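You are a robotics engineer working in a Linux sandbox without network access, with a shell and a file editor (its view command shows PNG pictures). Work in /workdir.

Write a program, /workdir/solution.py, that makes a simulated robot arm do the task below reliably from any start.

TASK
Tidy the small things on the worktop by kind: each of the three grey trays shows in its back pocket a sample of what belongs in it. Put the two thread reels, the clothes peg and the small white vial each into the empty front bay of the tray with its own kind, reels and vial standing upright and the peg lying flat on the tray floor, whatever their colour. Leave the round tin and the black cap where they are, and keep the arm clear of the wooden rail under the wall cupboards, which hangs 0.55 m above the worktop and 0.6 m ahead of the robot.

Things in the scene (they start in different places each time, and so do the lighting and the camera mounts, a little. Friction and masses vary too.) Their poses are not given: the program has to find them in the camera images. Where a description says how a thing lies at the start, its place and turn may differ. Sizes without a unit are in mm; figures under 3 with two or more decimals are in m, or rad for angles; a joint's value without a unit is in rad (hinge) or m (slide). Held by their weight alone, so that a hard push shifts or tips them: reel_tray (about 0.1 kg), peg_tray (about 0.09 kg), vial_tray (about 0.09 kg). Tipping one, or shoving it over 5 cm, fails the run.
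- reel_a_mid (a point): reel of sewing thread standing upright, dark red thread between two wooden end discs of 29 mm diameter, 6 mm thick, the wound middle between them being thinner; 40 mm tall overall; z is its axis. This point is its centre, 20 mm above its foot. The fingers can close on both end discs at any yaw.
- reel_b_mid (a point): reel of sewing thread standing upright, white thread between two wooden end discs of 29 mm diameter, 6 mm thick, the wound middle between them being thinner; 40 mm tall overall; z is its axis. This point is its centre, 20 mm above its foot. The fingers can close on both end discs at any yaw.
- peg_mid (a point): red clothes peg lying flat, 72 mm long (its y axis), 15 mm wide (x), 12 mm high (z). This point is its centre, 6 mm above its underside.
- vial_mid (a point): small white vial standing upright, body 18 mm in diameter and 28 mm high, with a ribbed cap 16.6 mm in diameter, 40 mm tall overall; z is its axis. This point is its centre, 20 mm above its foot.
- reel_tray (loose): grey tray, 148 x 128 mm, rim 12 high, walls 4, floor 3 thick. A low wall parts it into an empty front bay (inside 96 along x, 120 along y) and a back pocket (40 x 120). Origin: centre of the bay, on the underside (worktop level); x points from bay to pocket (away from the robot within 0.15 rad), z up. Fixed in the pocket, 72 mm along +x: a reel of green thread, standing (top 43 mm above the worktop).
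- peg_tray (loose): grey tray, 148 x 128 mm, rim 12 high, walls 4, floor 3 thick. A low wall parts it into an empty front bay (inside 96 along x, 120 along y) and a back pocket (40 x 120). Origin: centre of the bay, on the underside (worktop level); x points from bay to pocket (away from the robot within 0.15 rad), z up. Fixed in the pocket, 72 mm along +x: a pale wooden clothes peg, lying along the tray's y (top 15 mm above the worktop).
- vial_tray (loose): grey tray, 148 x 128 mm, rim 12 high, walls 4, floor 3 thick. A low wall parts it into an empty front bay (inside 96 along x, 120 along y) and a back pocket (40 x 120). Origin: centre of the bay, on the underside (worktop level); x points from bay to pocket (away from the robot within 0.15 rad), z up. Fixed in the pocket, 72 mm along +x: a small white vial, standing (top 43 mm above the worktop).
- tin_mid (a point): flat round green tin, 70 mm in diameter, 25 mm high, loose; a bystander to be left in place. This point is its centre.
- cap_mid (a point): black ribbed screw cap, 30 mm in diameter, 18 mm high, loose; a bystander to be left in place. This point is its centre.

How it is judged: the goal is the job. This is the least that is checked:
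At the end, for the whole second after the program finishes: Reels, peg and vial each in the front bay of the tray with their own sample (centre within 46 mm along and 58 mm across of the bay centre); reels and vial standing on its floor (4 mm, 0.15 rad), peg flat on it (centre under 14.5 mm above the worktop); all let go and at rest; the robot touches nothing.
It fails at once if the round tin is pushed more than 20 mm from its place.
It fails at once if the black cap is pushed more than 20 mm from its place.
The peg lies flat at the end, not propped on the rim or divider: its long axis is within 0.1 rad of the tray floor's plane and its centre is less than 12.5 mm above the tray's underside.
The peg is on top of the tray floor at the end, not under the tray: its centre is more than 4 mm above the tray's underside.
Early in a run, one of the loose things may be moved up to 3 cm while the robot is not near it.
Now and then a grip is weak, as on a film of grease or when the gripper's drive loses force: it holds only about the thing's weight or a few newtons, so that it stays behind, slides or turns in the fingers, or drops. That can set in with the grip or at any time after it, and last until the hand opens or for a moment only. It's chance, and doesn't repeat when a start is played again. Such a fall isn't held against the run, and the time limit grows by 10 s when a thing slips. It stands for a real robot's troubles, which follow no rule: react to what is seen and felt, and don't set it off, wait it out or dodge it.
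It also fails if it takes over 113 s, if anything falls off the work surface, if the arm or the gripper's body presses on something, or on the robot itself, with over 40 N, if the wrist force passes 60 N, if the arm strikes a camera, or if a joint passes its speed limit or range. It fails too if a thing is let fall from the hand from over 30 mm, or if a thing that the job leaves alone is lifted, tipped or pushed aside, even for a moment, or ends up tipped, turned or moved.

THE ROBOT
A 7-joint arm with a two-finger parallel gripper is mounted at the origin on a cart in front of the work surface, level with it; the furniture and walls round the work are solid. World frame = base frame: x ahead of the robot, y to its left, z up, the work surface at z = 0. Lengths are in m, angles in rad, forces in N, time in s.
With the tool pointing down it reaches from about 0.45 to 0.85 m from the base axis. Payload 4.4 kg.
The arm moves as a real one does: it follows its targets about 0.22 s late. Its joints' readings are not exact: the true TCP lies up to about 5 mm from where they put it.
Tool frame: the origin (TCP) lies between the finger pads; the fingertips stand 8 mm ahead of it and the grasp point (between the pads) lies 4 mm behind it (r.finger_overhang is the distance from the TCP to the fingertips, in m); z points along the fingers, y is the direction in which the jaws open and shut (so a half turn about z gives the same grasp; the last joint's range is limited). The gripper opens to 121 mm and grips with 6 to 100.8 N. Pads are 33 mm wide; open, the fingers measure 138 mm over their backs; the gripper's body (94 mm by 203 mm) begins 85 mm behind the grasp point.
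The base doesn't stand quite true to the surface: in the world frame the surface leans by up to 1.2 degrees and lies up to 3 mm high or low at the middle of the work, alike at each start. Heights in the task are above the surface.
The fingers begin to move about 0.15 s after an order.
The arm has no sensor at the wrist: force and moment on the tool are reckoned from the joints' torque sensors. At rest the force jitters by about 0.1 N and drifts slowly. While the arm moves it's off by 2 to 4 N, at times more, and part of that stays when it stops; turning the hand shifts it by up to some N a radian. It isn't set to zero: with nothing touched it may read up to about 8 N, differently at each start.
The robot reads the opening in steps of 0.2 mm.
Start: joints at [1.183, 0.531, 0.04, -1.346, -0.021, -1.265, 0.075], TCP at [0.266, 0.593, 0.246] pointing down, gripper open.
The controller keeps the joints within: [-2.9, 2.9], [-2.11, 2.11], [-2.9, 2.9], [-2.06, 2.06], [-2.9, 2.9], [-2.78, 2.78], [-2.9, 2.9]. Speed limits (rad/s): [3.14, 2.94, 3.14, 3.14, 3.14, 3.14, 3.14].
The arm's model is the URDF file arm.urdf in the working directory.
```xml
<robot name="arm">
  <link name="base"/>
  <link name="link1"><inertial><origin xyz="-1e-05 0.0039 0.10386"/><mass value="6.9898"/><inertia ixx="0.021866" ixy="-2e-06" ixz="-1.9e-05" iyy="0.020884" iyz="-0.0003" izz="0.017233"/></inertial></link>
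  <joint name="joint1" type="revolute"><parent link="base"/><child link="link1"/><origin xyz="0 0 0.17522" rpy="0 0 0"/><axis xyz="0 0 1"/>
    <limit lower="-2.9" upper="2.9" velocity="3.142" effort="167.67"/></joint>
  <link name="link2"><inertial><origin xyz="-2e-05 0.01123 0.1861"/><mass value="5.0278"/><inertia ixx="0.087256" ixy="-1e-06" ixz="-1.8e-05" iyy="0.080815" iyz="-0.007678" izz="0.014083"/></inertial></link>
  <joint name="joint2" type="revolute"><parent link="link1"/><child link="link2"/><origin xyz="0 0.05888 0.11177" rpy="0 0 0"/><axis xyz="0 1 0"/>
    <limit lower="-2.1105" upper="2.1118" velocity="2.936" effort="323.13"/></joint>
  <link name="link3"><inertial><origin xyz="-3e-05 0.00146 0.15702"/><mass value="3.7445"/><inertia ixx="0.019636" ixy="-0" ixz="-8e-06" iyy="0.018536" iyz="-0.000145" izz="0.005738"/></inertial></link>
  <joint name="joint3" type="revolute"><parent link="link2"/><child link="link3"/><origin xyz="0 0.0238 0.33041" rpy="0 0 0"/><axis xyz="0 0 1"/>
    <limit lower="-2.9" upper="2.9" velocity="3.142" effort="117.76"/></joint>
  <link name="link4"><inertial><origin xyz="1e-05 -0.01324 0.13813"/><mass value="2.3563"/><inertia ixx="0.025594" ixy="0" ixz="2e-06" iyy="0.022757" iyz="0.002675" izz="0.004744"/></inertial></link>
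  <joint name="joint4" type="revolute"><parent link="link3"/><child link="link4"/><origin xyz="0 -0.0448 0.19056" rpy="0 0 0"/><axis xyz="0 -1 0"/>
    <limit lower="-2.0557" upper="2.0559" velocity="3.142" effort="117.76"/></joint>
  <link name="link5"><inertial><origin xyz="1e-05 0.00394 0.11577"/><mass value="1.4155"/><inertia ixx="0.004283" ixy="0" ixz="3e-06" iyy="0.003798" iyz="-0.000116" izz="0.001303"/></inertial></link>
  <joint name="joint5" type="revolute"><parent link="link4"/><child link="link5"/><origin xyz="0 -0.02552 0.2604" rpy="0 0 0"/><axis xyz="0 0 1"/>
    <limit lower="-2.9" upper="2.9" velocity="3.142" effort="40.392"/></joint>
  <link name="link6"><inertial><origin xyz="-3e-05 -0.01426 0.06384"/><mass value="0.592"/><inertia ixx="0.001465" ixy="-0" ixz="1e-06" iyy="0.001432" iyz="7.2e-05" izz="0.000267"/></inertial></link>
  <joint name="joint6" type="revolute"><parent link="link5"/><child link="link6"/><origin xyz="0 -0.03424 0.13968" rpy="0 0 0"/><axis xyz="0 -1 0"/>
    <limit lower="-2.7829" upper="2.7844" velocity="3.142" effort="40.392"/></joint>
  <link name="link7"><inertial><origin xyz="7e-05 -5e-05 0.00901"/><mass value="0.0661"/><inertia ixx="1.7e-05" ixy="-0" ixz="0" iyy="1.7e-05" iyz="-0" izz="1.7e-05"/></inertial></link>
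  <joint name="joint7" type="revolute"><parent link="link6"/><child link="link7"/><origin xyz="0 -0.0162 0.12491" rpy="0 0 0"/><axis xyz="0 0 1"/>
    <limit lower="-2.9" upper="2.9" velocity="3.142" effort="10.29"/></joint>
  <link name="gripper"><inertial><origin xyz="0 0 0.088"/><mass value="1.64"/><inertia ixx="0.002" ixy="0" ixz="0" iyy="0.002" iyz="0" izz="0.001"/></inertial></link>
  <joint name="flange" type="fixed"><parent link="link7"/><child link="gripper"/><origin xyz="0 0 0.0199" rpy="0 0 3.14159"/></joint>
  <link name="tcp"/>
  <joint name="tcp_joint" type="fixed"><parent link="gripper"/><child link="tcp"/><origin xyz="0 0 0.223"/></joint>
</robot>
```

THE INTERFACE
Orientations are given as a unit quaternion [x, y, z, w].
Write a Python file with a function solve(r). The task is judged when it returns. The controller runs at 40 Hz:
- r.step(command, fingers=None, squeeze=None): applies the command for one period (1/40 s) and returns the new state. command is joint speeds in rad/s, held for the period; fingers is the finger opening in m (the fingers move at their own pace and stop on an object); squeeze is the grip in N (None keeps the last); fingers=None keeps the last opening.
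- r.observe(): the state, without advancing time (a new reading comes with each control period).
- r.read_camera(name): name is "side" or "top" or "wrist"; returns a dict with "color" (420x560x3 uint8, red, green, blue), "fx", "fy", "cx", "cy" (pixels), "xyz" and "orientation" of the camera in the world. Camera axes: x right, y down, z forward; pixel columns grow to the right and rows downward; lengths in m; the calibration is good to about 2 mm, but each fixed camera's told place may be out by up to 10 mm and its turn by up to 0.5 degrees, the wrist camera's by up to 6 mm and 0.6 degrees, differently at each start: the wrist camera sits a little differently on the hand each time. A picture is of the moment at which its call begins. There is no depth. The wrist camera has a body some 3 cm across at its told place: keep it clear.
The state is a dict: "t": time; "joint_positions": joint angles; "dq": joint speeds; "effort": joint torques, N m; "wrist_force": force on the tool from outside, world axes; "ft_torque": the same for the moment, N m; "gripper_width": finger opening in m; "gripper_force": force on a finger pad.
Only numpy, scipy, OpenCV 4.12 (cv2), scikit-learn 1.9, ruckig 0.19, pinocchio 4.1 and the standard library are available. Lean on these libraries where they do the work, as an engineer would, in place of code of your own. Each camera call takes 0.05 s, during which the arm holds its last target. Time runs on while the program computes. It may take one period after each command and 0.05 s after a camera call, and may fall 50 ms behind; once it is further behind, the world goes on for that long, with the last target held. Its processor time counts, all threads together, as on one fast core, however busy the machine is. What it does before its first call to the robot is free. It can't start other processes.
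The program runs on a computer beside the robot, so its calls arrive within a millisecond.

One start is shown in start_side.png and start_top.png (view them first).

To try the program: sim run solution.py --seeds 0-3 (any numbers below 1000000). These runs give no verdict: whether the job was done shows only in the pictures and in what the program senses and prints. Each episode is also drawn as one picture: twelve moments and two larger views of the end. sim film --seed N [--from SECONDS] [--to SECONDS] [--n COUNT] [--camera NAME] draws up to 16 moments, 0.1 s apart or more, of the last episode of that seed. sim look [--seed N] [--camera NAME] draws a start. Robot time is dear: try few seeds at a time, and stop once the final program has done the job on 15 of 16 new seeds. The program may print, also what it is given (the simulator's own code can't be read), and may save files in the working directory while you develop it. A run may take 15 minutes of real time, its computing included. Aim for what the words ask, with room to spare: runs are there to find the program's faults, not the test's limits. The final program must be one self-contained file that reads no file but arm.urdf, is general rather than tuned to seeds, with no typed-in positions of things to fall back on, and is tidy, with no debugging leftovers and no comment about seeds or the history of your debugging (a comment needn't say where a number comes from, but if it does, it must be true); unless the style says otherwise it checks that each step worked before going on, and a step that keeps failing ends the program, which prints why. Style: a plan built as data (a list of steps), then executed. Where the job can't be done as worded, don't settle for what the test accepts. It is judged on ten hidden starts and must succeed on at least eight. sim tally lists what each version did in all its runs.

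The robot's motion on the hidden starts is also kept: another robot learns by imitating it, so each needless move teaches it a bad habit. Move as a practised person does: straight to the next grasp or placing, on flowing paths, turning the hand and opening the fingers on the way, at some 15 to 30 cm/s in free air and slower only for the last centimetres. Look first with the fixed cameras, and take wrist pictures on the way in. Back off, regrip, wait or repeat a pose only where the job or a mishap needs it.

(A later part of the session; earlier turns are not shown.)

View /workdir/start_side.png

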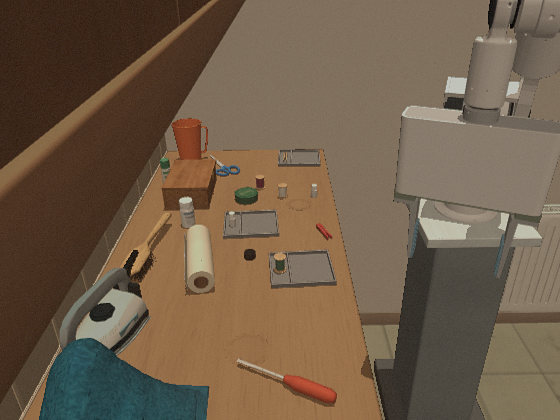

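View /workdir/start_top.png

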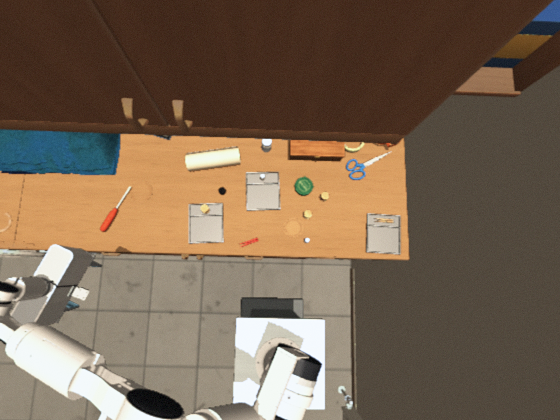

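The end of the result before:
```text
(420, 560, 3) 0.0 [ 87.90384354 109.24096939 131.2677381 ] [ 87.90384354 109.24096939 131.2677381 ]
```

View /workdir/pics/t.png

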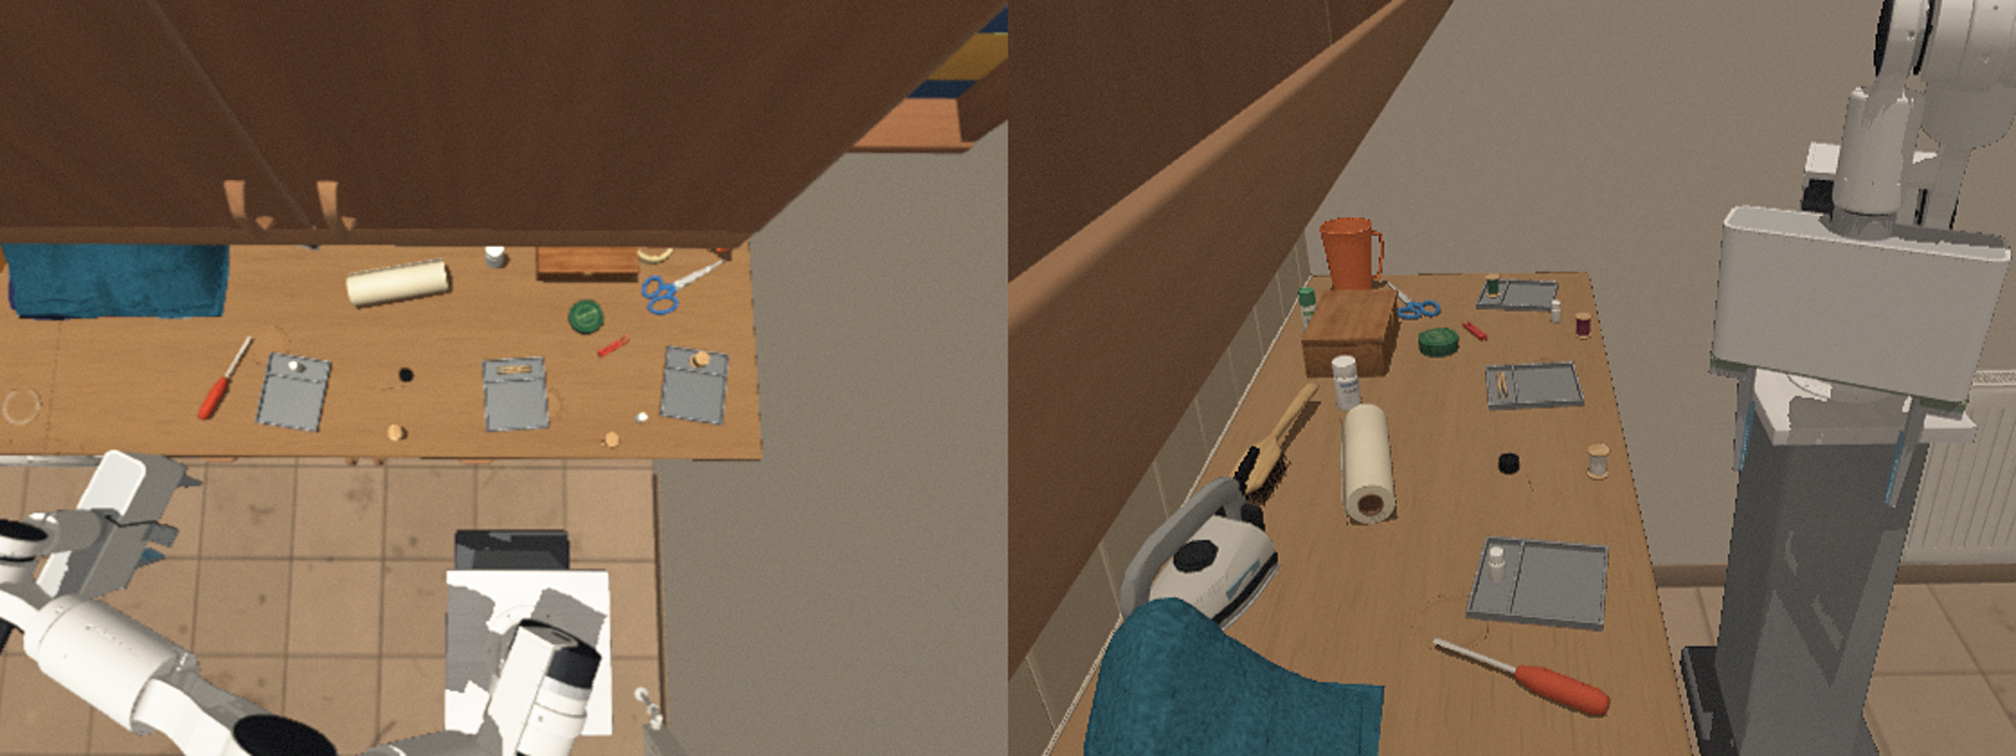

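```bash
cd /workdir; mkdir -p looks; time for s in $(seq 10 49); do p=$(sim look --seed $s --camera top | awk '{print $2}'); mv $p looks/top_$s.png; done
python3 -c "
import cv2,numpy as np
I=[cv2.resize(cv2.imread(f'looks/top_{s}.png')[125:275,110:440],None,fx=1.5,fy=1.5,interpolation=cv2.INTER_CUBIC) for s in range(10,42)]
cv2.imwrite('pics/t.png',np.vstack([np.hstack(I[i:i+4]) for i in range(0,32,4)]))"
```

View /workdir/pics/t.png

```text

real	1m19.840s
user	0m1.107s
sys	0m0.338s
```

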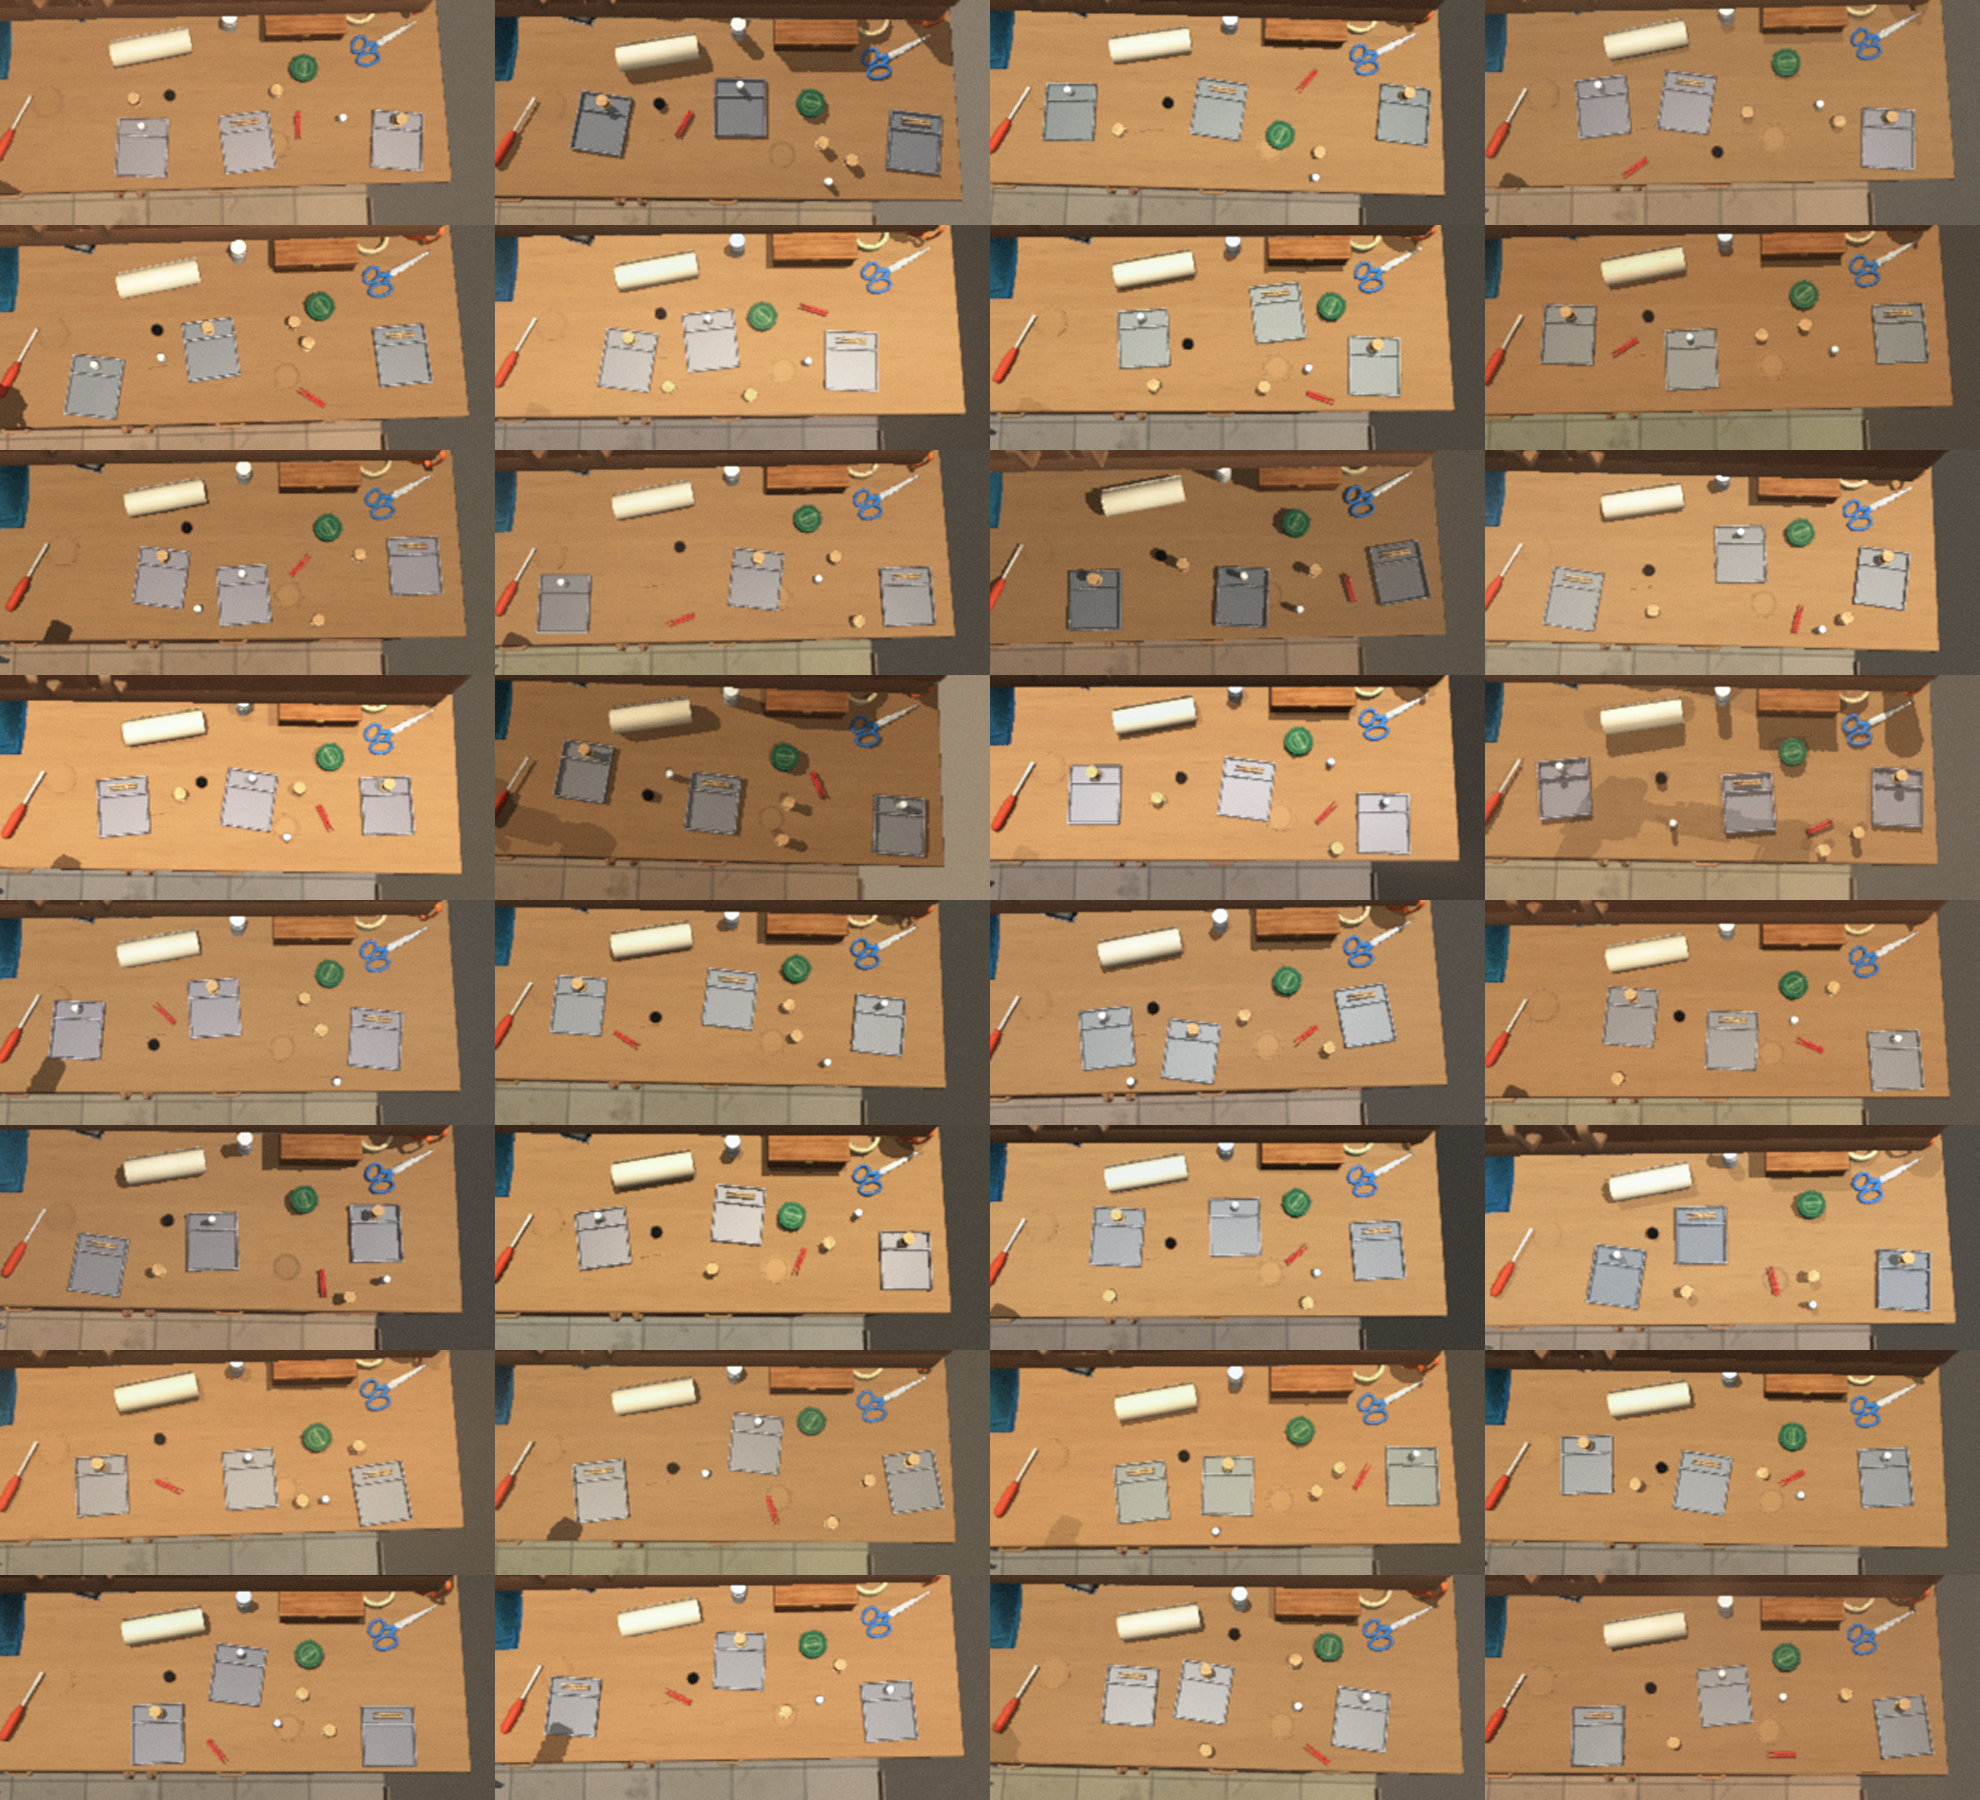

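```bash
cd /workdir; mkdir -p dev; cat > dev/topv.py <<'E'
import numpy as np, cv2
from scipy.spatial.transform import Rotation
cv2.setNumThreads(1)
class View:
    def __init__(s,shot):
        s.rgb=shot['color'];s.f=np.array([shot['fx'],shot['fy']]);s.c=np.array([shot['cx'],shot['cy']])
        s.R=Rotation.from_quat(shot['orientation']).as_matrix();s.p=np.array(shot['xyz'],float)
    def project(s,P):
        v=(P-s.p)@s.R;return v[...,:2]/v[...,2:]*s.f+s.c
    def hit(s,px,z):
        d=s.R@np.r_[(px-s.c)/s.f,1];return s.p+d*(z-s.p[2])/d[2]
CELL=.003
class Plan:
    """picture resampled on a level plane"""
    def __init__(s,view,lo,hi,z,cell):
        s.view,s.lo,s.z,s.cell=view,np.array(lo),z,cell
        n=np.round((np.array(hi)-lo)/cell).astype(int)+1
        K=np.array([[view.f[0],0,view.c[0]],[0,view.f[1],view.c[1]],[0,0,1]])
        H=K@view.R.T@np.column_stack([[0,cell,0],[cell,0,0],np.r_[lo,z]-view.p])
        s.rgb=cv2.warpPerspective(view.rgb,H,(n[1],n[0]),flags=cv2.INTER_LINEAR|cv2.WARP_INVERSE_MAP)
    def world(s,ij,z):
        return s.view.hit(s.view.project(np.r_[s.lo+np.array(ij)*s.cell,s.z]),z)
def grid(half,cell,yaw=0):
    n=int(half/cell)+1;x,y=np.mgrid[-n:n+1,-n:n+1]*cell
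    return np.cos(yaw)*x+np.sin(yaw)*y,np.cos(yaw)*y-np.sin(yaw)*x
def mean_over(img,mask):
    return cv2.filter2D(img,-1,(mask/mask.sum()).astype('f4'),borderType=cv2.BORDER_REPLICATE)
def spot(img,r,cell):
    x,y=grid(r+.010,cell);d=np.hypot(x,y);sec=np.floor(np.arctan2(y,x)/np.pi*4+.5)%8
    ring=(d>r+.003)&(d<r+.010)
    around=np.sort([mean_over(img,ring&(sec==k)) for k in range(8)],0)[-2]
    return mean_over(img,d<r-.001)-around
def bar(img,L,W,yaws,cell):
    S=[]
    for a in yaws:
        x,y=grid(np.hypot(L,W)/2+.015,cell,a);d=np.maximum(abs(x)-L/2,abs(y)-W/2)
        i=np.clip(.5-d/cell,0,1);o=np.clip(.5-(d-.010)/cell,0,1)-i
        S.append(cv2.filter2D(img,-1,(i/i.sum()-o/o.sum()).astype('f4'),borderType=cv2.BORDER_REPLICATE))
    return np.max(S,0),yaws[np.argmax(S,0)]
def peaks(S,n,sep):
    S=S.copy();o=[]
    for _ in range(n):
        _,v,_,(j,i)=cv2.minMaxLoc(S);o.append((v,(i,j)));cv2.circle(S,(j,i),int(sep),-9,-1)
    return o
def survey(view):
    P=Plan(view,(.34,-.55),(.75,.65),.012,CELL)
    L=np.log(P.rgb.astype('f4')+8);L-=np.median(L[::3,::3].reshape(-1,3),0)
    r,g,b=cv2.split(L);pale=b-r;out={}
    grey=np.clip(pale/.45,0,1)*(g-r<.65)
    S,Y=bar(grey.astype('f4'),.148,.128,np.linspace(-.2,.2,11),CELL)
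    free=np.ones(r.shape,bool);I,J=np.indices(r.shape)*CELL
    tr=peaks(S,4,.11/CELL);out['tray']=[(v,ij,Y[ij]) for v,ij in tr];feat=[]
    for v,ij in tr[:3]:
        a=Y[ij];dx,dy=I-ij[0]*CELL,J-ij[1]*CELL;x=np.cos(a)*dx+np.sin(a)*dy;y=np.cos(a)*dy-np.sin(a)*dx
        free&=~((abs(x)<.080)&(abs(y)<.070))
        fl=np.median(L[(abs(x+.022)<.035)&(abs(y)<.045)],0)
        woodn=np.clip(1-pale/(fl[2]-fl[0]),0,1);pk=(abs(x-.05)<.018)&(abs(y)<.05)
        w=pk&(woodn>.4);feat.append((w.sum(),round(y[w].std()*1000,1) if w.sum()>2 else 0,round(float((b[pk]-fl[2]).max()),2)))
    out['feat']=sorted(feat,key=lambda f:f[1])
    disc=np.hypot(*grid(.008,CELL))<.008
    pl=mean_over(pale,disc);gr=mean_over(g-r,disc)
    out['reel']=peaks(spot((g+b)/2,.0145,CELL)*free*(pl<.4)*(gr>-.1)*(mean_over(g,disc)>0),3,.03/CELL)
    out['pl']=[round(float(pl[ij]),2) for v,ij in out['reel'][:2]]
    out['vial']=peaks(spot(np.minimum(b,pale),.009,CELL)*free,2,.03/CELL)
    S,Y=bar(np.clip(r-g,0,.6),.072,.015,np.arange(0,np.pi,np.pi/18),CELL)
    out['peg']=[(v,ij,Y[ij]) for v,ij in peaks(S*free,2,.07/CELL)]
    out['tin']=peaks(spot(np.clip(g-r-.4,0,.4),.035,CELL)*free,2,.07/CELL)
    out['cap']=peaks(spot(-r,.015,CELL)*free,2,.04/CELL)
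    return P,out
if __name__=='__main__':
    import pickle,time,glob
    d=pickle.load(open('data/c_d9ce79.pkl','rb'))['top'];ims=[]
    for s in range(10,50):
        sh=dict(d,color=cv2.imread(f'looks/top_{s}.png')[...,::-1].copy(),xyz=[.337,.055,1.355],orientation=[-.70,.71,-.05,.056])
        t=time.process_time();P,o=survey(View(sh));t=time.process_time()-t
        print(s,'%.2f'%t,*[k+str([round(p[0],2) for p in o[k]]) for k in('tray','reel','vial','peg','tin','cap')],o['pl'],[tuple(map(float,f)) for f in o['feat']])
        im=P.rgb[...,::-1].copy()
        for k,c in dict(tray=(255,0,0),reel=(0,0,255),vial=(255,0,255),peg=(255,255,0),tin=(0,255,255),cap=(0,255,0)).items():
            for p in o[k][:-1]:cv2.circle(im,p[1][::-1],9,c,1)
        ims.append(im[::-1,::-1])
    cv2.imwrite('pics/t.png',np.vstack([np.hstack(ims[i:i+4]) for i in range(0,40,4)]))
E
python3 dev/topv.py
```

View /workdir/pics/t.png

```text
10 0.24 tray[0.86, 0.86, 0.86, 0.39] reel[0.26, 0.26, 0.24] vial[0.58, 0.32] peg[0.41, 0.29] tin[0.24, 0.08] cap[0.93, 0.29] [0.32, 0.09] [(0.0, 0.0, 0.45), (116.0, 10.3, 0.0), (86.0, 16.6, 0.0)]
11 0.22 tray[0.8, 0.73, 0.7, 0.45] reel[0.35, 0.27, 0.26] vial[0.61, 0.33] peg[0.44, 0.3] tin[0.31, 0.11] cap[1.3, 0.42] [0.38, 0.05] [(0.0, 0.0, 0.62), (122.0, 10.9, 0.12), (126.0, 19.8, 0.05)]
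12 0.21 tray[0.87, 0.87, 0.86, 0.39] reel[0.28, 0.26, 0.25] vial[0.68, 0.37] peg[0.38, 0.3] tin[0.29, 0.08] cap[1.36, 0.67] [0.13, 0.13] [(0.0, 0.0, 0.48), (107.0, 10.4, 0.02), (96.0, 17.8, 0.01)]
13 0.21 tray[0.77, 0.74, 0.69, 0.34] reel[0.31, 0.27, 0.25] vial[0.59, 0.33] peg[0.39, 0.31] tin[0.21, 0.08] cap[0.96, 0.21] [0.38, 0.07] [(0.0, 0.0, 0.48), (112.0, 10.3, 0.02), (102.0, 18.0, 0.1)]
14 0.22 tray[0.77, 0.75, 0.74, 0.5] reel[0.29, 0.28, 0.26] vial[0.53, 0.27] peg[0.41, 0.31] tin[0.31, 0.11] cap[1.37, 0.44] [0.11, 0.37] [(0.0, 0.0, 0.47), (99.0, 8.6, 0.11), (109.0, 19.1, 0.01)]
15 0.22 tray[0.8, 0.77, 0.74, 0.39] reel[0.25, 0.22, 0.17] vial[0.66, 0.34] peg[0.39, 0.3] tin[0.16, 0.06] cap[0.94, 0.3] [0.19, 0.22] [(0.0, 0.0, 0.24), (105.0, 9.4, 0.03), (92.0, 17.1, 0.0)]
16 0.23 tray[0.87, 0.84, 0.84, 0.39] reel[0.29, 0.26, 0.21] vial[0.71, 0.39] peg[0.41, 0.3] tin[0.3, 0.08] cap[1.38, 0.43] [0.16, 0.17] [(0.0, 0.0, 0.35), (108.0, 9.6, 0.03), (101.0, 17.8, 0.03)]
17 0.22 tray[0.75, 0.74, 0.68, 0.35] reel[0.29, 0.28, 0.28] vial[0.69, 0.37] peg[0.4, 0.29] tin[0.21, 0.07] cap[0.98, 0.32] [0.4, 0.05] [(0.0, 0.0, 0.51), (118.0, 10.8, 0.05), (112.0, 18.9, 0.03)]
18 0.23 tray[0.86, 0.84, 0.82, 0.39] reel[0.3, 0.3, 0.26] vial[0.62, 0.34] peg[0.38, 0.31] tin[0.3, 0.08] cap[1.35, 0.35] [0.06, 0.38] [(0.0, 0.0, 0.42), (102.0, 8.7, 0.01), (105.0, 18.4, 0.06)]
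19 0.23 tray[0.88, 0.87, 0.86, 0.38] reel[0.28, 0.26, 0.24] vial[0.65, 0.29] peg[0.38, 0.31] tin[0.29, 0.08] cap[0.95, 0.34] [0.08, 0.39] [(0.0, 0.0, 0.58), (98.0, 8.0, 0.01), (92.0, 17.4, 0.02)]
20 0.23 tray[0.82, 0.76, 0.7, 0.35] reel[0.35, 0.26, 0.26] vial[0.54, 0.37] peg[0.39, 0.31] tin[0.3, 0.1] cap[0.96, 0.4] [0.37, 0.03] [(0.0, 0.0, 0.71), (123.0, 10.9, 0.08), (117.0, 19.8, 0.04)]
21 0.22 tray[0.88, 0.86, 0.83, 0.45] reel[0.26, 0.24, 0.2] vial[0.67, 0.32] peg[0.4, 0.31] tin[0.2, 0.07] cap[0.89, 0.45] [0.15, 0.35] [(0.0, 0.0, 0.37), (106.0, 10.2, 0.03), (91.0, 16.8, 0.02)]
22 0.23 tray[0.89, 0.86, 0.85, 0.48] reel[0.26, 0.25, 0.16] vial[0.67, 0.39] peg[0.4, 0.31] tin[0.28, 0.09] cap[1.36, 0.59] [0.24, 0.22] [(0.0, 0.0, 0.24), (105.0, 9.7, 0.02), (93.0, 17.5, 0.0)]
23 0.22 tray[0.86, 0.8, 0.73, 0.3] reel[0.33, 0.29, 0.28] vial[0.56, 0.27] peg[0.46, 0.24] tin[0.31, 0.11] cap[1.24, 0.28] [0.34, 0.02] [(0.0, 0.0, 0.67), (120.0, 10.4, 0.03), (106.0, 18.6, 0.04)]
24 0.22 tray[0.8, 0.75, 0.74, 0.35] reel[0.26, 0.26, 0.21] vial[0.66, 0.43] peg[0.32, 0.3] tin[0.3, 0.08] cap[1.07, 0.47] [0.24, 0.22] [(0.0, 0.0, 0.21), (96.0, 9.2, 0.01), (86.0, 17.0, 0.04)]
25 0.22 tray[0.86, 0.84, 0.83, 0.31] reel[0.33, 0.3, 0.26] vial[0.58, 0.36] peg[0.37, 0.27] tin[0.13, 0.06] cap[0.82, 0.2] [0.39, 0.03] [(0.0, 0.0, 0.49), (130.0, 11.2, 0.01), (128.0, 19.7, 0.04)]
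26 0.21 tray[0.84, 0.83, 0.82, 0.37] reel[0.27, 0.26, 0.25] vial[0.66, 0.31] peg[0.36, 0.3] tin[0.22, 0.07] cap[1.14, 0.52] [0.33, 0.09] [(0.0, 0.0, 0.42), (100.0, 8.4, 0.04), (92.0, 17.5, 0.0)]
27 0.22 tray[0.88, 0.85, 0.79, 0.33] reel[0.28, 0.27, 0.24] vial[0.7, 0.37] peg[0.4, 0.32] tin[0.3, 0.09] cap[1.38, 0.34] [0.4, 0.1] [(0.0, 0.0, 0.36), (111.0, 10.2, 0.04), (94.0, 17.4, 0.02)]
28 0.22 tray[0.77, 0.74, 0.73, 0.41] reel[0.29, 0.28, 0.27] vial[0.65, 0.36] peg[0.38, 0.2] tin[0.31, 0.08] cap[1.46, 0.35] [0.39, 0.13] [(0.0, 0.0, 0.35), (100.0, 8.3, 0.03), (92.0, 17.0, 0.05)]
29 0.22 tray[0.85, 0.84, 0.81, 0.51] reel[0.3, 0.28, 0.28] vial[0.62, 0.32] peg[0.4, 0.31] tin[0.3, 0.09] cap[1.33, 0.54] [0.11, 0.09] [(0.0, 0.0, 0.49), (107.0, 9.2, 0.01), (93.0, 17.9, 0.06)]
30 0.22 tray[0.85, 0.84, 0.8, 0.34] reel[0.27, 0.24, 0.24] vial[0.59, 0.32] peg[0.43, 0.3] tin[0.25, 0.09] cap[1.04, 0.65] [0.36, 0.04] [(0.0, 0.0, 0.51), (106.0, 9.7, 0.04), (105.0, 18.5, 0.08)]
31 0.22 tray[0.87, 0.85, 0.84, 0.39] reel[0.25, 0.24, 0.24] vial[0.73, 0.39] peg[0.38, 0.32] tin[0.3, 0.09] cap[1.46, 0.53] [0.15, 0.34] [(0.0, 0.0, 0.38), (107.0, 10.4, 0.04), (95.0, 17.7, 0.02)]
32 0.22 tray[0.85, 0.85, 0.79, 0.41] reel[0.29, 0.28, 0.22] vial[0.67, 0.39] peg[0.38, 0.33] tin[0.3, 0.08] cap[1.4, 0.77] [0.21, 0.18] [(0.0, 0.0, 0.29), (99.0, 9.1, 0.05), (83.0, 16.2, 0.03)]
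33 0.21 tray[0.86, 0.85, 0.76, 0.41] reel[0.25, 0.24, 0.21] vial[0.63, 0.39] peg[0.4, 0.31] tin[0.3, 0.09] cap[1.44, 0.57] [0.18, 0.16] [(0.0, 0.0, 0.37), (123.0, 10.7, 0.01), (104.0, 18.3, 0.03)]
34 0.21 tray[0.82, 0.8, 0.76, 0.37] reel[0.24, 0.23, 0.23] vial[0.7, 0.32] peg[0.33, 0.29] tin[0.14, 0.05] cap[0.88, 0.27] [0.13, 0.16] [(0.0, 0.0, 0.36), (117.0, 10.1, 0.02), (85.0, 16.7, 0.03)]
35 0.22 tray[0.85, 0.81, 0.75, 0.39] reel[0.28, 0.26, 0.26] vial[0.64, 0.31] peg[0.36, 0.3] tin[0.15, 0.05] cap[0.84, 0.48] [0.1, 0.38] [(0.0, 0.0, 0.44), (125.0, 11.3, 0.06), (93.0, 17.8, 0.03)]
36 0.21 tray[0.83, 0.82, 0.81, 0.45] reel[0.27, 0.25, 0.22] vial[0.75, 0.32] peg[0.36, 0.3] tin[0.21, 0.07] cap[1.09, 0.42] [0.2, 0.17] [(0.0, 0.0, 0.44), (91.0, 7.4, 0.03), (104.0, 18.1, 0.04)]
37 0.22 tray[0.87, 0.82, 0.77, 0.4] reel[0.28, 0.26, 0.24] vial[0.67, 0.37] peg[0.39, 0.3] tin[0.3, 0.09] cap[1.39, 0.64] [0.17, 0.12] [(0.0, 0.0, 0.46), (106.0, 9.9, 0.05), (93.0, 17.8, 0.0)]
38 0.21 tray[0.82, 0.76, 0.74, 0.43] reel[0.26, 0.26, 0.22] vial[0.7, 0.37] peg[0.38, 0.3] tin[0.22, 0.07] cap[1.1, 0.63] [0.13, 0.11] [(0.0, 0.0, 0.46), (108.0, 9.4, 0.01), (103.0, 18.2, 0.04)]
39 0.21 tray[0.84, 0.83, 0.82, 0.38] reel[0.26, 0.23, 0.23] vial[0.68, 0.33] peg[0.4, 0.31] tin[0.3, 0.09] cap[1.34, 0.33] [0.16, 0.19] [(0.0, 0.0, 0.36), (98.0, 8.1, 0.04), (93.0, 16.7, 0.06)]
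40 0.21 tray[0.76, 0.74, 0.73, 0.41] reel[0.32, 0.29, 0.25] vial[0.68, 0.35] peg[0.39, 0.3] tin[0.23, 0.07] cap[1.15, 0.58] [0.12, 0.12] [(0.0, 0.0, 0.33), (101.0, 8.8, 0.01), (88.0, 17.4, 0.0)]
41 0.22 tray[0.83, 0.79, 0.77, 0.45] reel[0.29, 0.27, 0.27] vial[0.58, 0.36] peg[0.42, 0.29] tin[0.2, 0.05] cap[1.04, 0.52] [0.36, 0.06] [(0.0, 0.0, 0.44), (122.0, 10.8, 0.06), (99.0, 17.7, 0.07)]
42 0.22 tray[0.85, 0.82, 0.8, 0.42] reel[0.28, 0.27, 0.23] vial[0.65, 0.4] peg[0.41, 0.3] tin[0.19, 0.07] cap[0.93, 0.35] [0.14, 0.11] [(0.0, 0.0, 0.41), (116.0, 10.2, 0.05), (95.0, 17.3, 0.03)]
43 0.22 tray[0.84, 0.78, 0.76, 0.4] reel[0.28, 0.27, 0.22] vial[0.73, 0.3] peg[0.43, 0.31] tin[0.3, 0.09] cap[1.37, 0.35] [0.21, 0.18] [(0.0, 0.0, 0.28), (86.0, 7.2, 0.04), (87.0, 15.9, 0.01)]
44 0.22 tray[0.79, 0.78, 0.77, 0.38] reel[0.3, 0.27, 0.27] vial[0.7, 0.36] peg[0.41, 0.3] tin[0.3, 0.09] cap[1.35, 0.42] [0.08, 0.07] [(0.0, 0.0, 0.48), (96.0, 8.3, 0.02), (105.0, 18.3, 0.08)]
45 0.22 tray[0.77, 0.76, 0.76, 0.47] reel[0.38, 0.29, 0.27] vial[0.61, 0.32] peg[0.4, 0.29] tin[0.3, 0.1] cap[1.3, 0.34] [0.39, 0.02] [(0.0, 0.0, 0.59), (128.0, 11.1, 0.03), (115.0, 18.0, 0.04)]
46 0.22 tray[0.79, 0.79, 0.76, 0.37] reel[0.31, 0.26, 0.21] vial[0.72, 0.38] peg[0.42, 0.31] tin[0.32, 0.09] cap[1.4, 0.33] [0.18, 0.13] [(0.0, 0.0, 0.37), (98.0, 8.6, 0.02), (99.0, 18.6, 0.07)]
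47 0.22 tray[0.75, 0.69, 0.63, 0.41] reel[0.33, 0.29, 0.27] vial[0.69, 0.36] peg[0.44, 0.3] tin[0.32, 0.08] cap[1.45, 0.27] [0.08, 0.1] [(0.0, 0.0, 0.37), (94.0, 7.9, -0.01), (102.0, 18.1, 0.03)]
48 0.22 tray[0.87, 0.85, 0.8, 0.47] reel[0.29, 0.29, 0.26] vial[0.71, 0.32] peg[0.43, 0.31] tin[0.31, 0.09] cap[1.45, 0.37] [0.13, 0.11] [(0.0, 0.0, 0.43), (118.0, 10.1, 0.04), (91.0, 16.7, 0.07)]
49 0.22 tray[0.85, 0.81, 0.78, 0.38] reel[0.26, 0.26, 0.26] vial[0.64, 0.36] peg[0.39, 0.3] tin[0.21, 0.07] cap[1.01, 0.47] [0.06, 0.4] [(0.0, 0.0, 0.47), (95.0, 7.8, 0.01), (101.0, 18.8, 0.02)]
```

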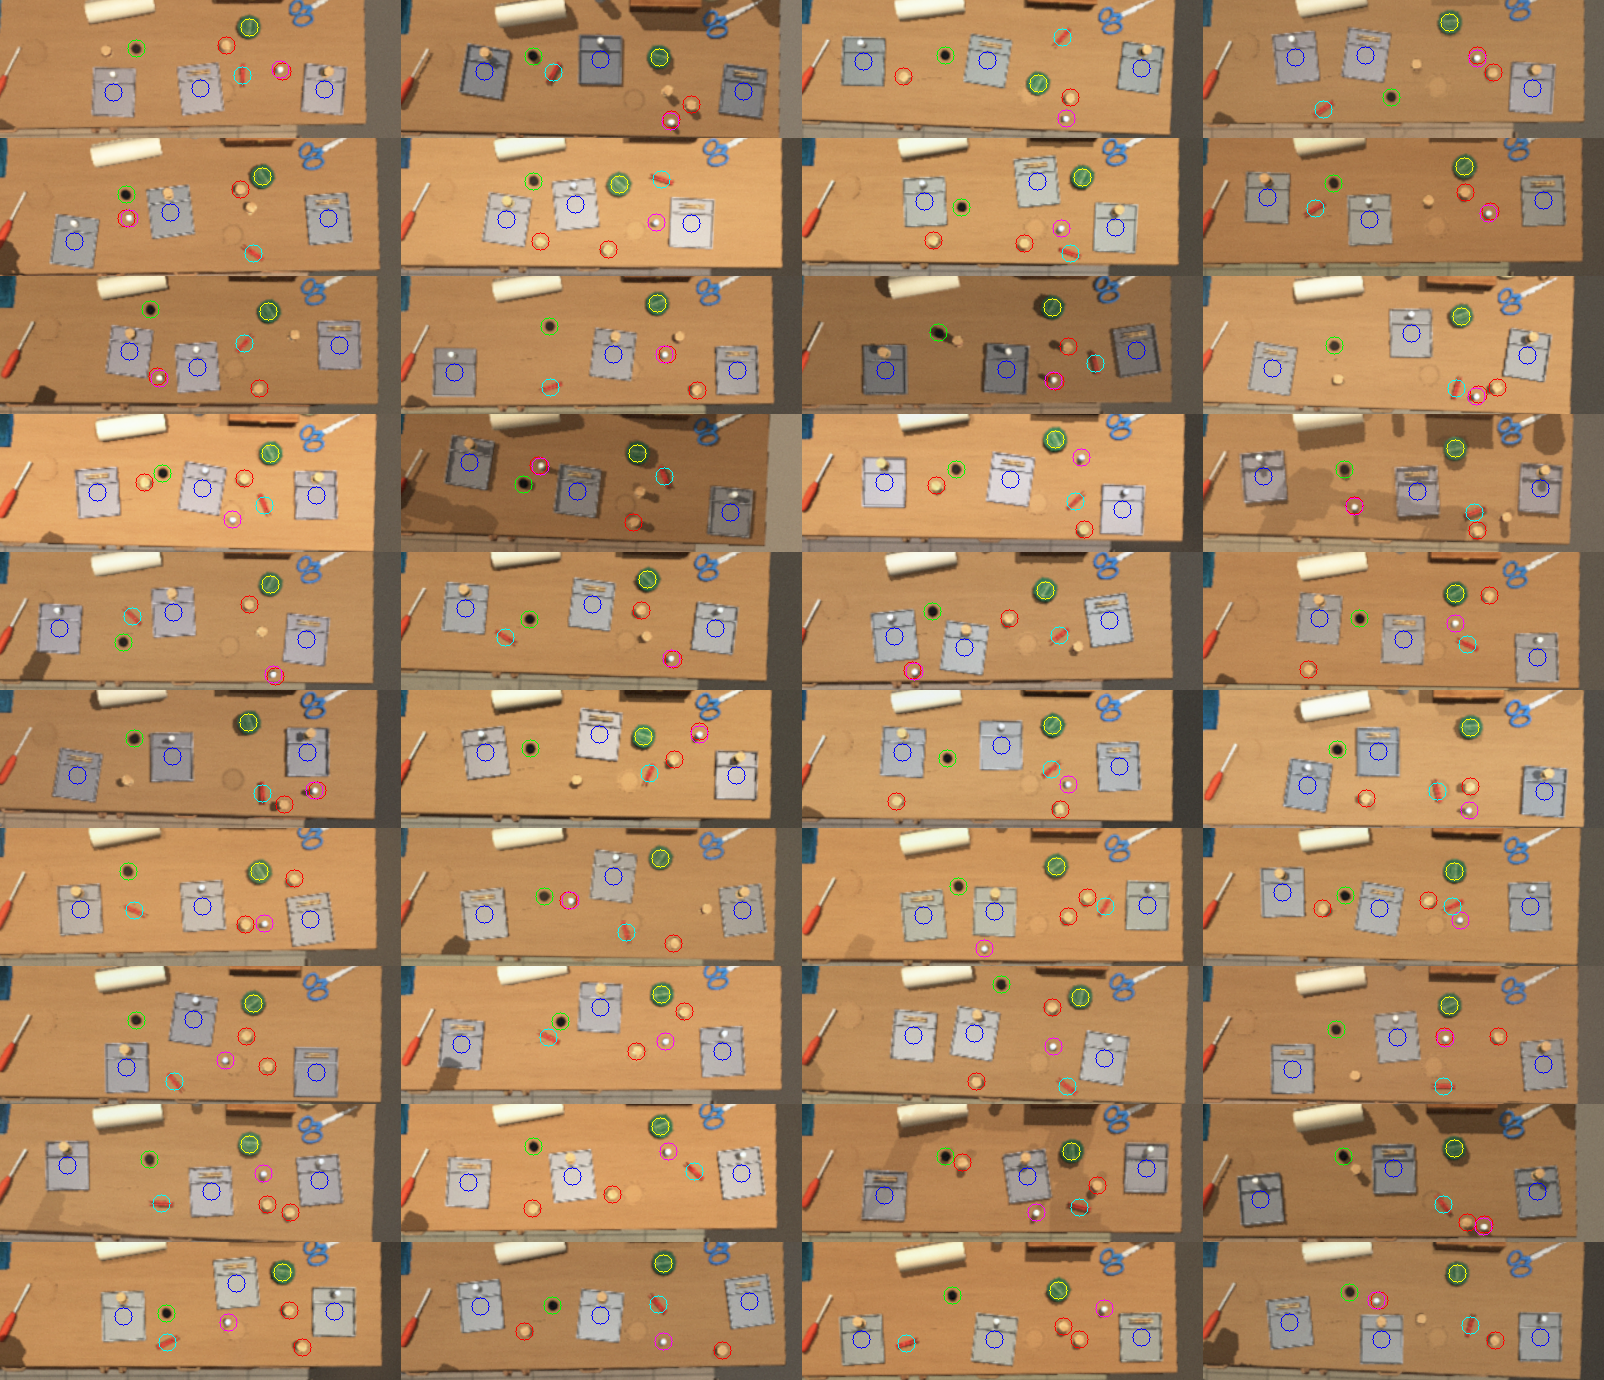

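```bash
cd /workdir; python3 - <<'E'
src=open('dev/topv.py').read().split("if __name__")[0]
src=src.replace("""    out['reel']=peaks""","""    out['vial']=peaks(spot(np.minimum(b,pale),.009,CELL)*free,2,.03/CELL)
    ij=out['vial'][0][1];free&=np.hypot(I-ij[0]*CELL,J-ij[1]*CELL)>.025
    out['reel']=peaks""").replace("""    out['vial']=peaks(spot(np.minimum(b,pale),.009,CELL)*free,2,.03/CELL)
    S,Y""","    S,Y")
src+='''
import pinocchio as pin,pickle,hashlib
m=pin.buildModelFromUrdf('arm.urdf');D=m.createData();F=m.getFrameId('tcp')
def ik(u,q):
    c,s=np.cos(u[3]),np.sin(u[3]);R=np.array([[c,s,0],[s,-c,0],[0,0,-1.]])
    q=q.copy();q[2]=u[4];idx=[0,1,3,4,5,6]
    for i in range(20):
        J=pin.computeFrameJacobian(m,D,q,F,pin.LOCAL_WORLD_ALIGNED);pin.framesForwardKinematics(m,D,q);T=D.oMf[F]
        e=np.r_[u[:3]-T.translation,pin.log3(R@T.rotation.T)]
        if np.abs(e).max()<1e-6:break
        q[idx]+=np.linalg.solve(J[:,idx],e)
    return q
def solve(r):
    top=r.read_camera('top');h=hashlib.md5(np.array(top['xyz']).tobytes()).hexdigest()[:6];print(h)
    P,o=survey(View(top));s=r.observe();q=s['joint_positions'].copy();log=[];pics=[]
    pin.framesForwardKinematics(m,D,q);T=D.oMf[F];u=np.r_[T.translation,np.arctan2(T.rotation[1,0],T.rotation[0,0]),q[2]]
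    def pic(tag,n='wrist'): s=r.observe();pics.append((tag,n,s,r.read_camera(n)))
    def go(v,f=None):
        nonlocal q,u
        qn=ik(v,q);s=r.step((qn-q)*40,fingers=f);q=qn;u=v;log.append((v,q,s));return s
    def move(g,f,tag=None):
        a=u.copy();n=int(40*max(.8,1.875*np.linalg.norm(g[:3]-a[:3])/.35));marks=[.11,.06,.02]
        for i in range(1,n+1):
            t=i/n;s=go(a+(g-a)*(10*t**3-15*t**4+6*t**5),f)
            pin.framesForwardKinematics(m,D,s['joint_positions'])
            if tag and marks and np.linalg.norm(D.oMf[F].translation-g[:3])<marks[0]:marks.pop(0);pic(tag)
        for i in range(14):go(g)
        if tag:pic(tag)
    pic('start')
    L=[(k,P.world(p[1],.02)) for k in('reel','vial','peg','tray') for p in o[k][:-1]];L.sort(key=lambda e:-e[1][1]);print(L)
    move(np.array([.42,.5,.1,0,-1.25]),.055)
    for i,(k,p) in enumerate(L):
        g=np.array([p[0]-(.022 if k=='tray' else 0),p[1],.078,0,-1.25]);move(g,.03 if k=='tray' else .055,k+str(i));pic(k,'side')
        if k=='tray':
            g2=g.copy();g2[2]=.03;move(g2,None);f0=r.observe()['wrist_force'][2]
            while u[2]>-.01:
                v=u.copy();v[2]-=.012/40
                if go(v)['wrist_force'][2]-f0>7:break
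            move(g,None)
    pic('end','top')
    pickle.dump((top,L,log,pics),open(f'/workdir/data/e_{h}.pkl','wb'))
'''
open('explore.py','w').write(src)
E
sim run explore.py --seeds 23-24
```

```text
seed 23: ran (25.73 s, 0.13 s of it while the program computed)
  peaks (forces smoothed over 0.04 s; joint_speed as a share of its limit): {'wrist_N': 22.06, 'joint_speed': 0.6}
  printed:
    215bfd
    [('tray', array([0.58742663, 0.42577675, 0.02      ])), ('vial', array([0.58444432, 0.21403256, 0.02      ])), ('tray', array([0.51585113, 0.10070468, 0.02      ])), ('reel', array([ 0.42638175, -0.07226944,  0.02      ])), ('reel', array([ 0.51585113, -0.087181  ,  0.02      ])), ('peg', array([ 0.56655044, -0.16173882,  0.02      ])), ('tray', array([ 0.46515181, -0.36453607,  0.02      ]))]
seed 24: ran (25.65 s, 0.15 s of it while the program computed)
  peaks (forces smoothed over 0.04 s; joint_speed as a share of its limit): {'wrist_N': 22.13, 'joint_speed': 0.6}
  printed:
    82d916
    [('tray', array([0.52187832, 0.43173471, 0.02      ])), ('reel', array([0.51591429, 0.27666998, 0.02      ])), ('tray', array([0.53977041, 0.05600094, 0.02      ])), ('peg', array([ 0.47714811, -0.13782998,  0.02      ])), ('vial', array([ 0.60835673, -0.15274005,  0.02      ])), ('reel', array([ 0.39365172, -0.1646681 ,  0.02      ])), ('tray', array([ 0.453292  , -0.27798464,  0.02      ]))]
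seed 23 drawn, picture: /workdir/pics/film_6_23.png
seed 24 drawn, picture: /workdir/pics/film_6_24.png
2 run
```

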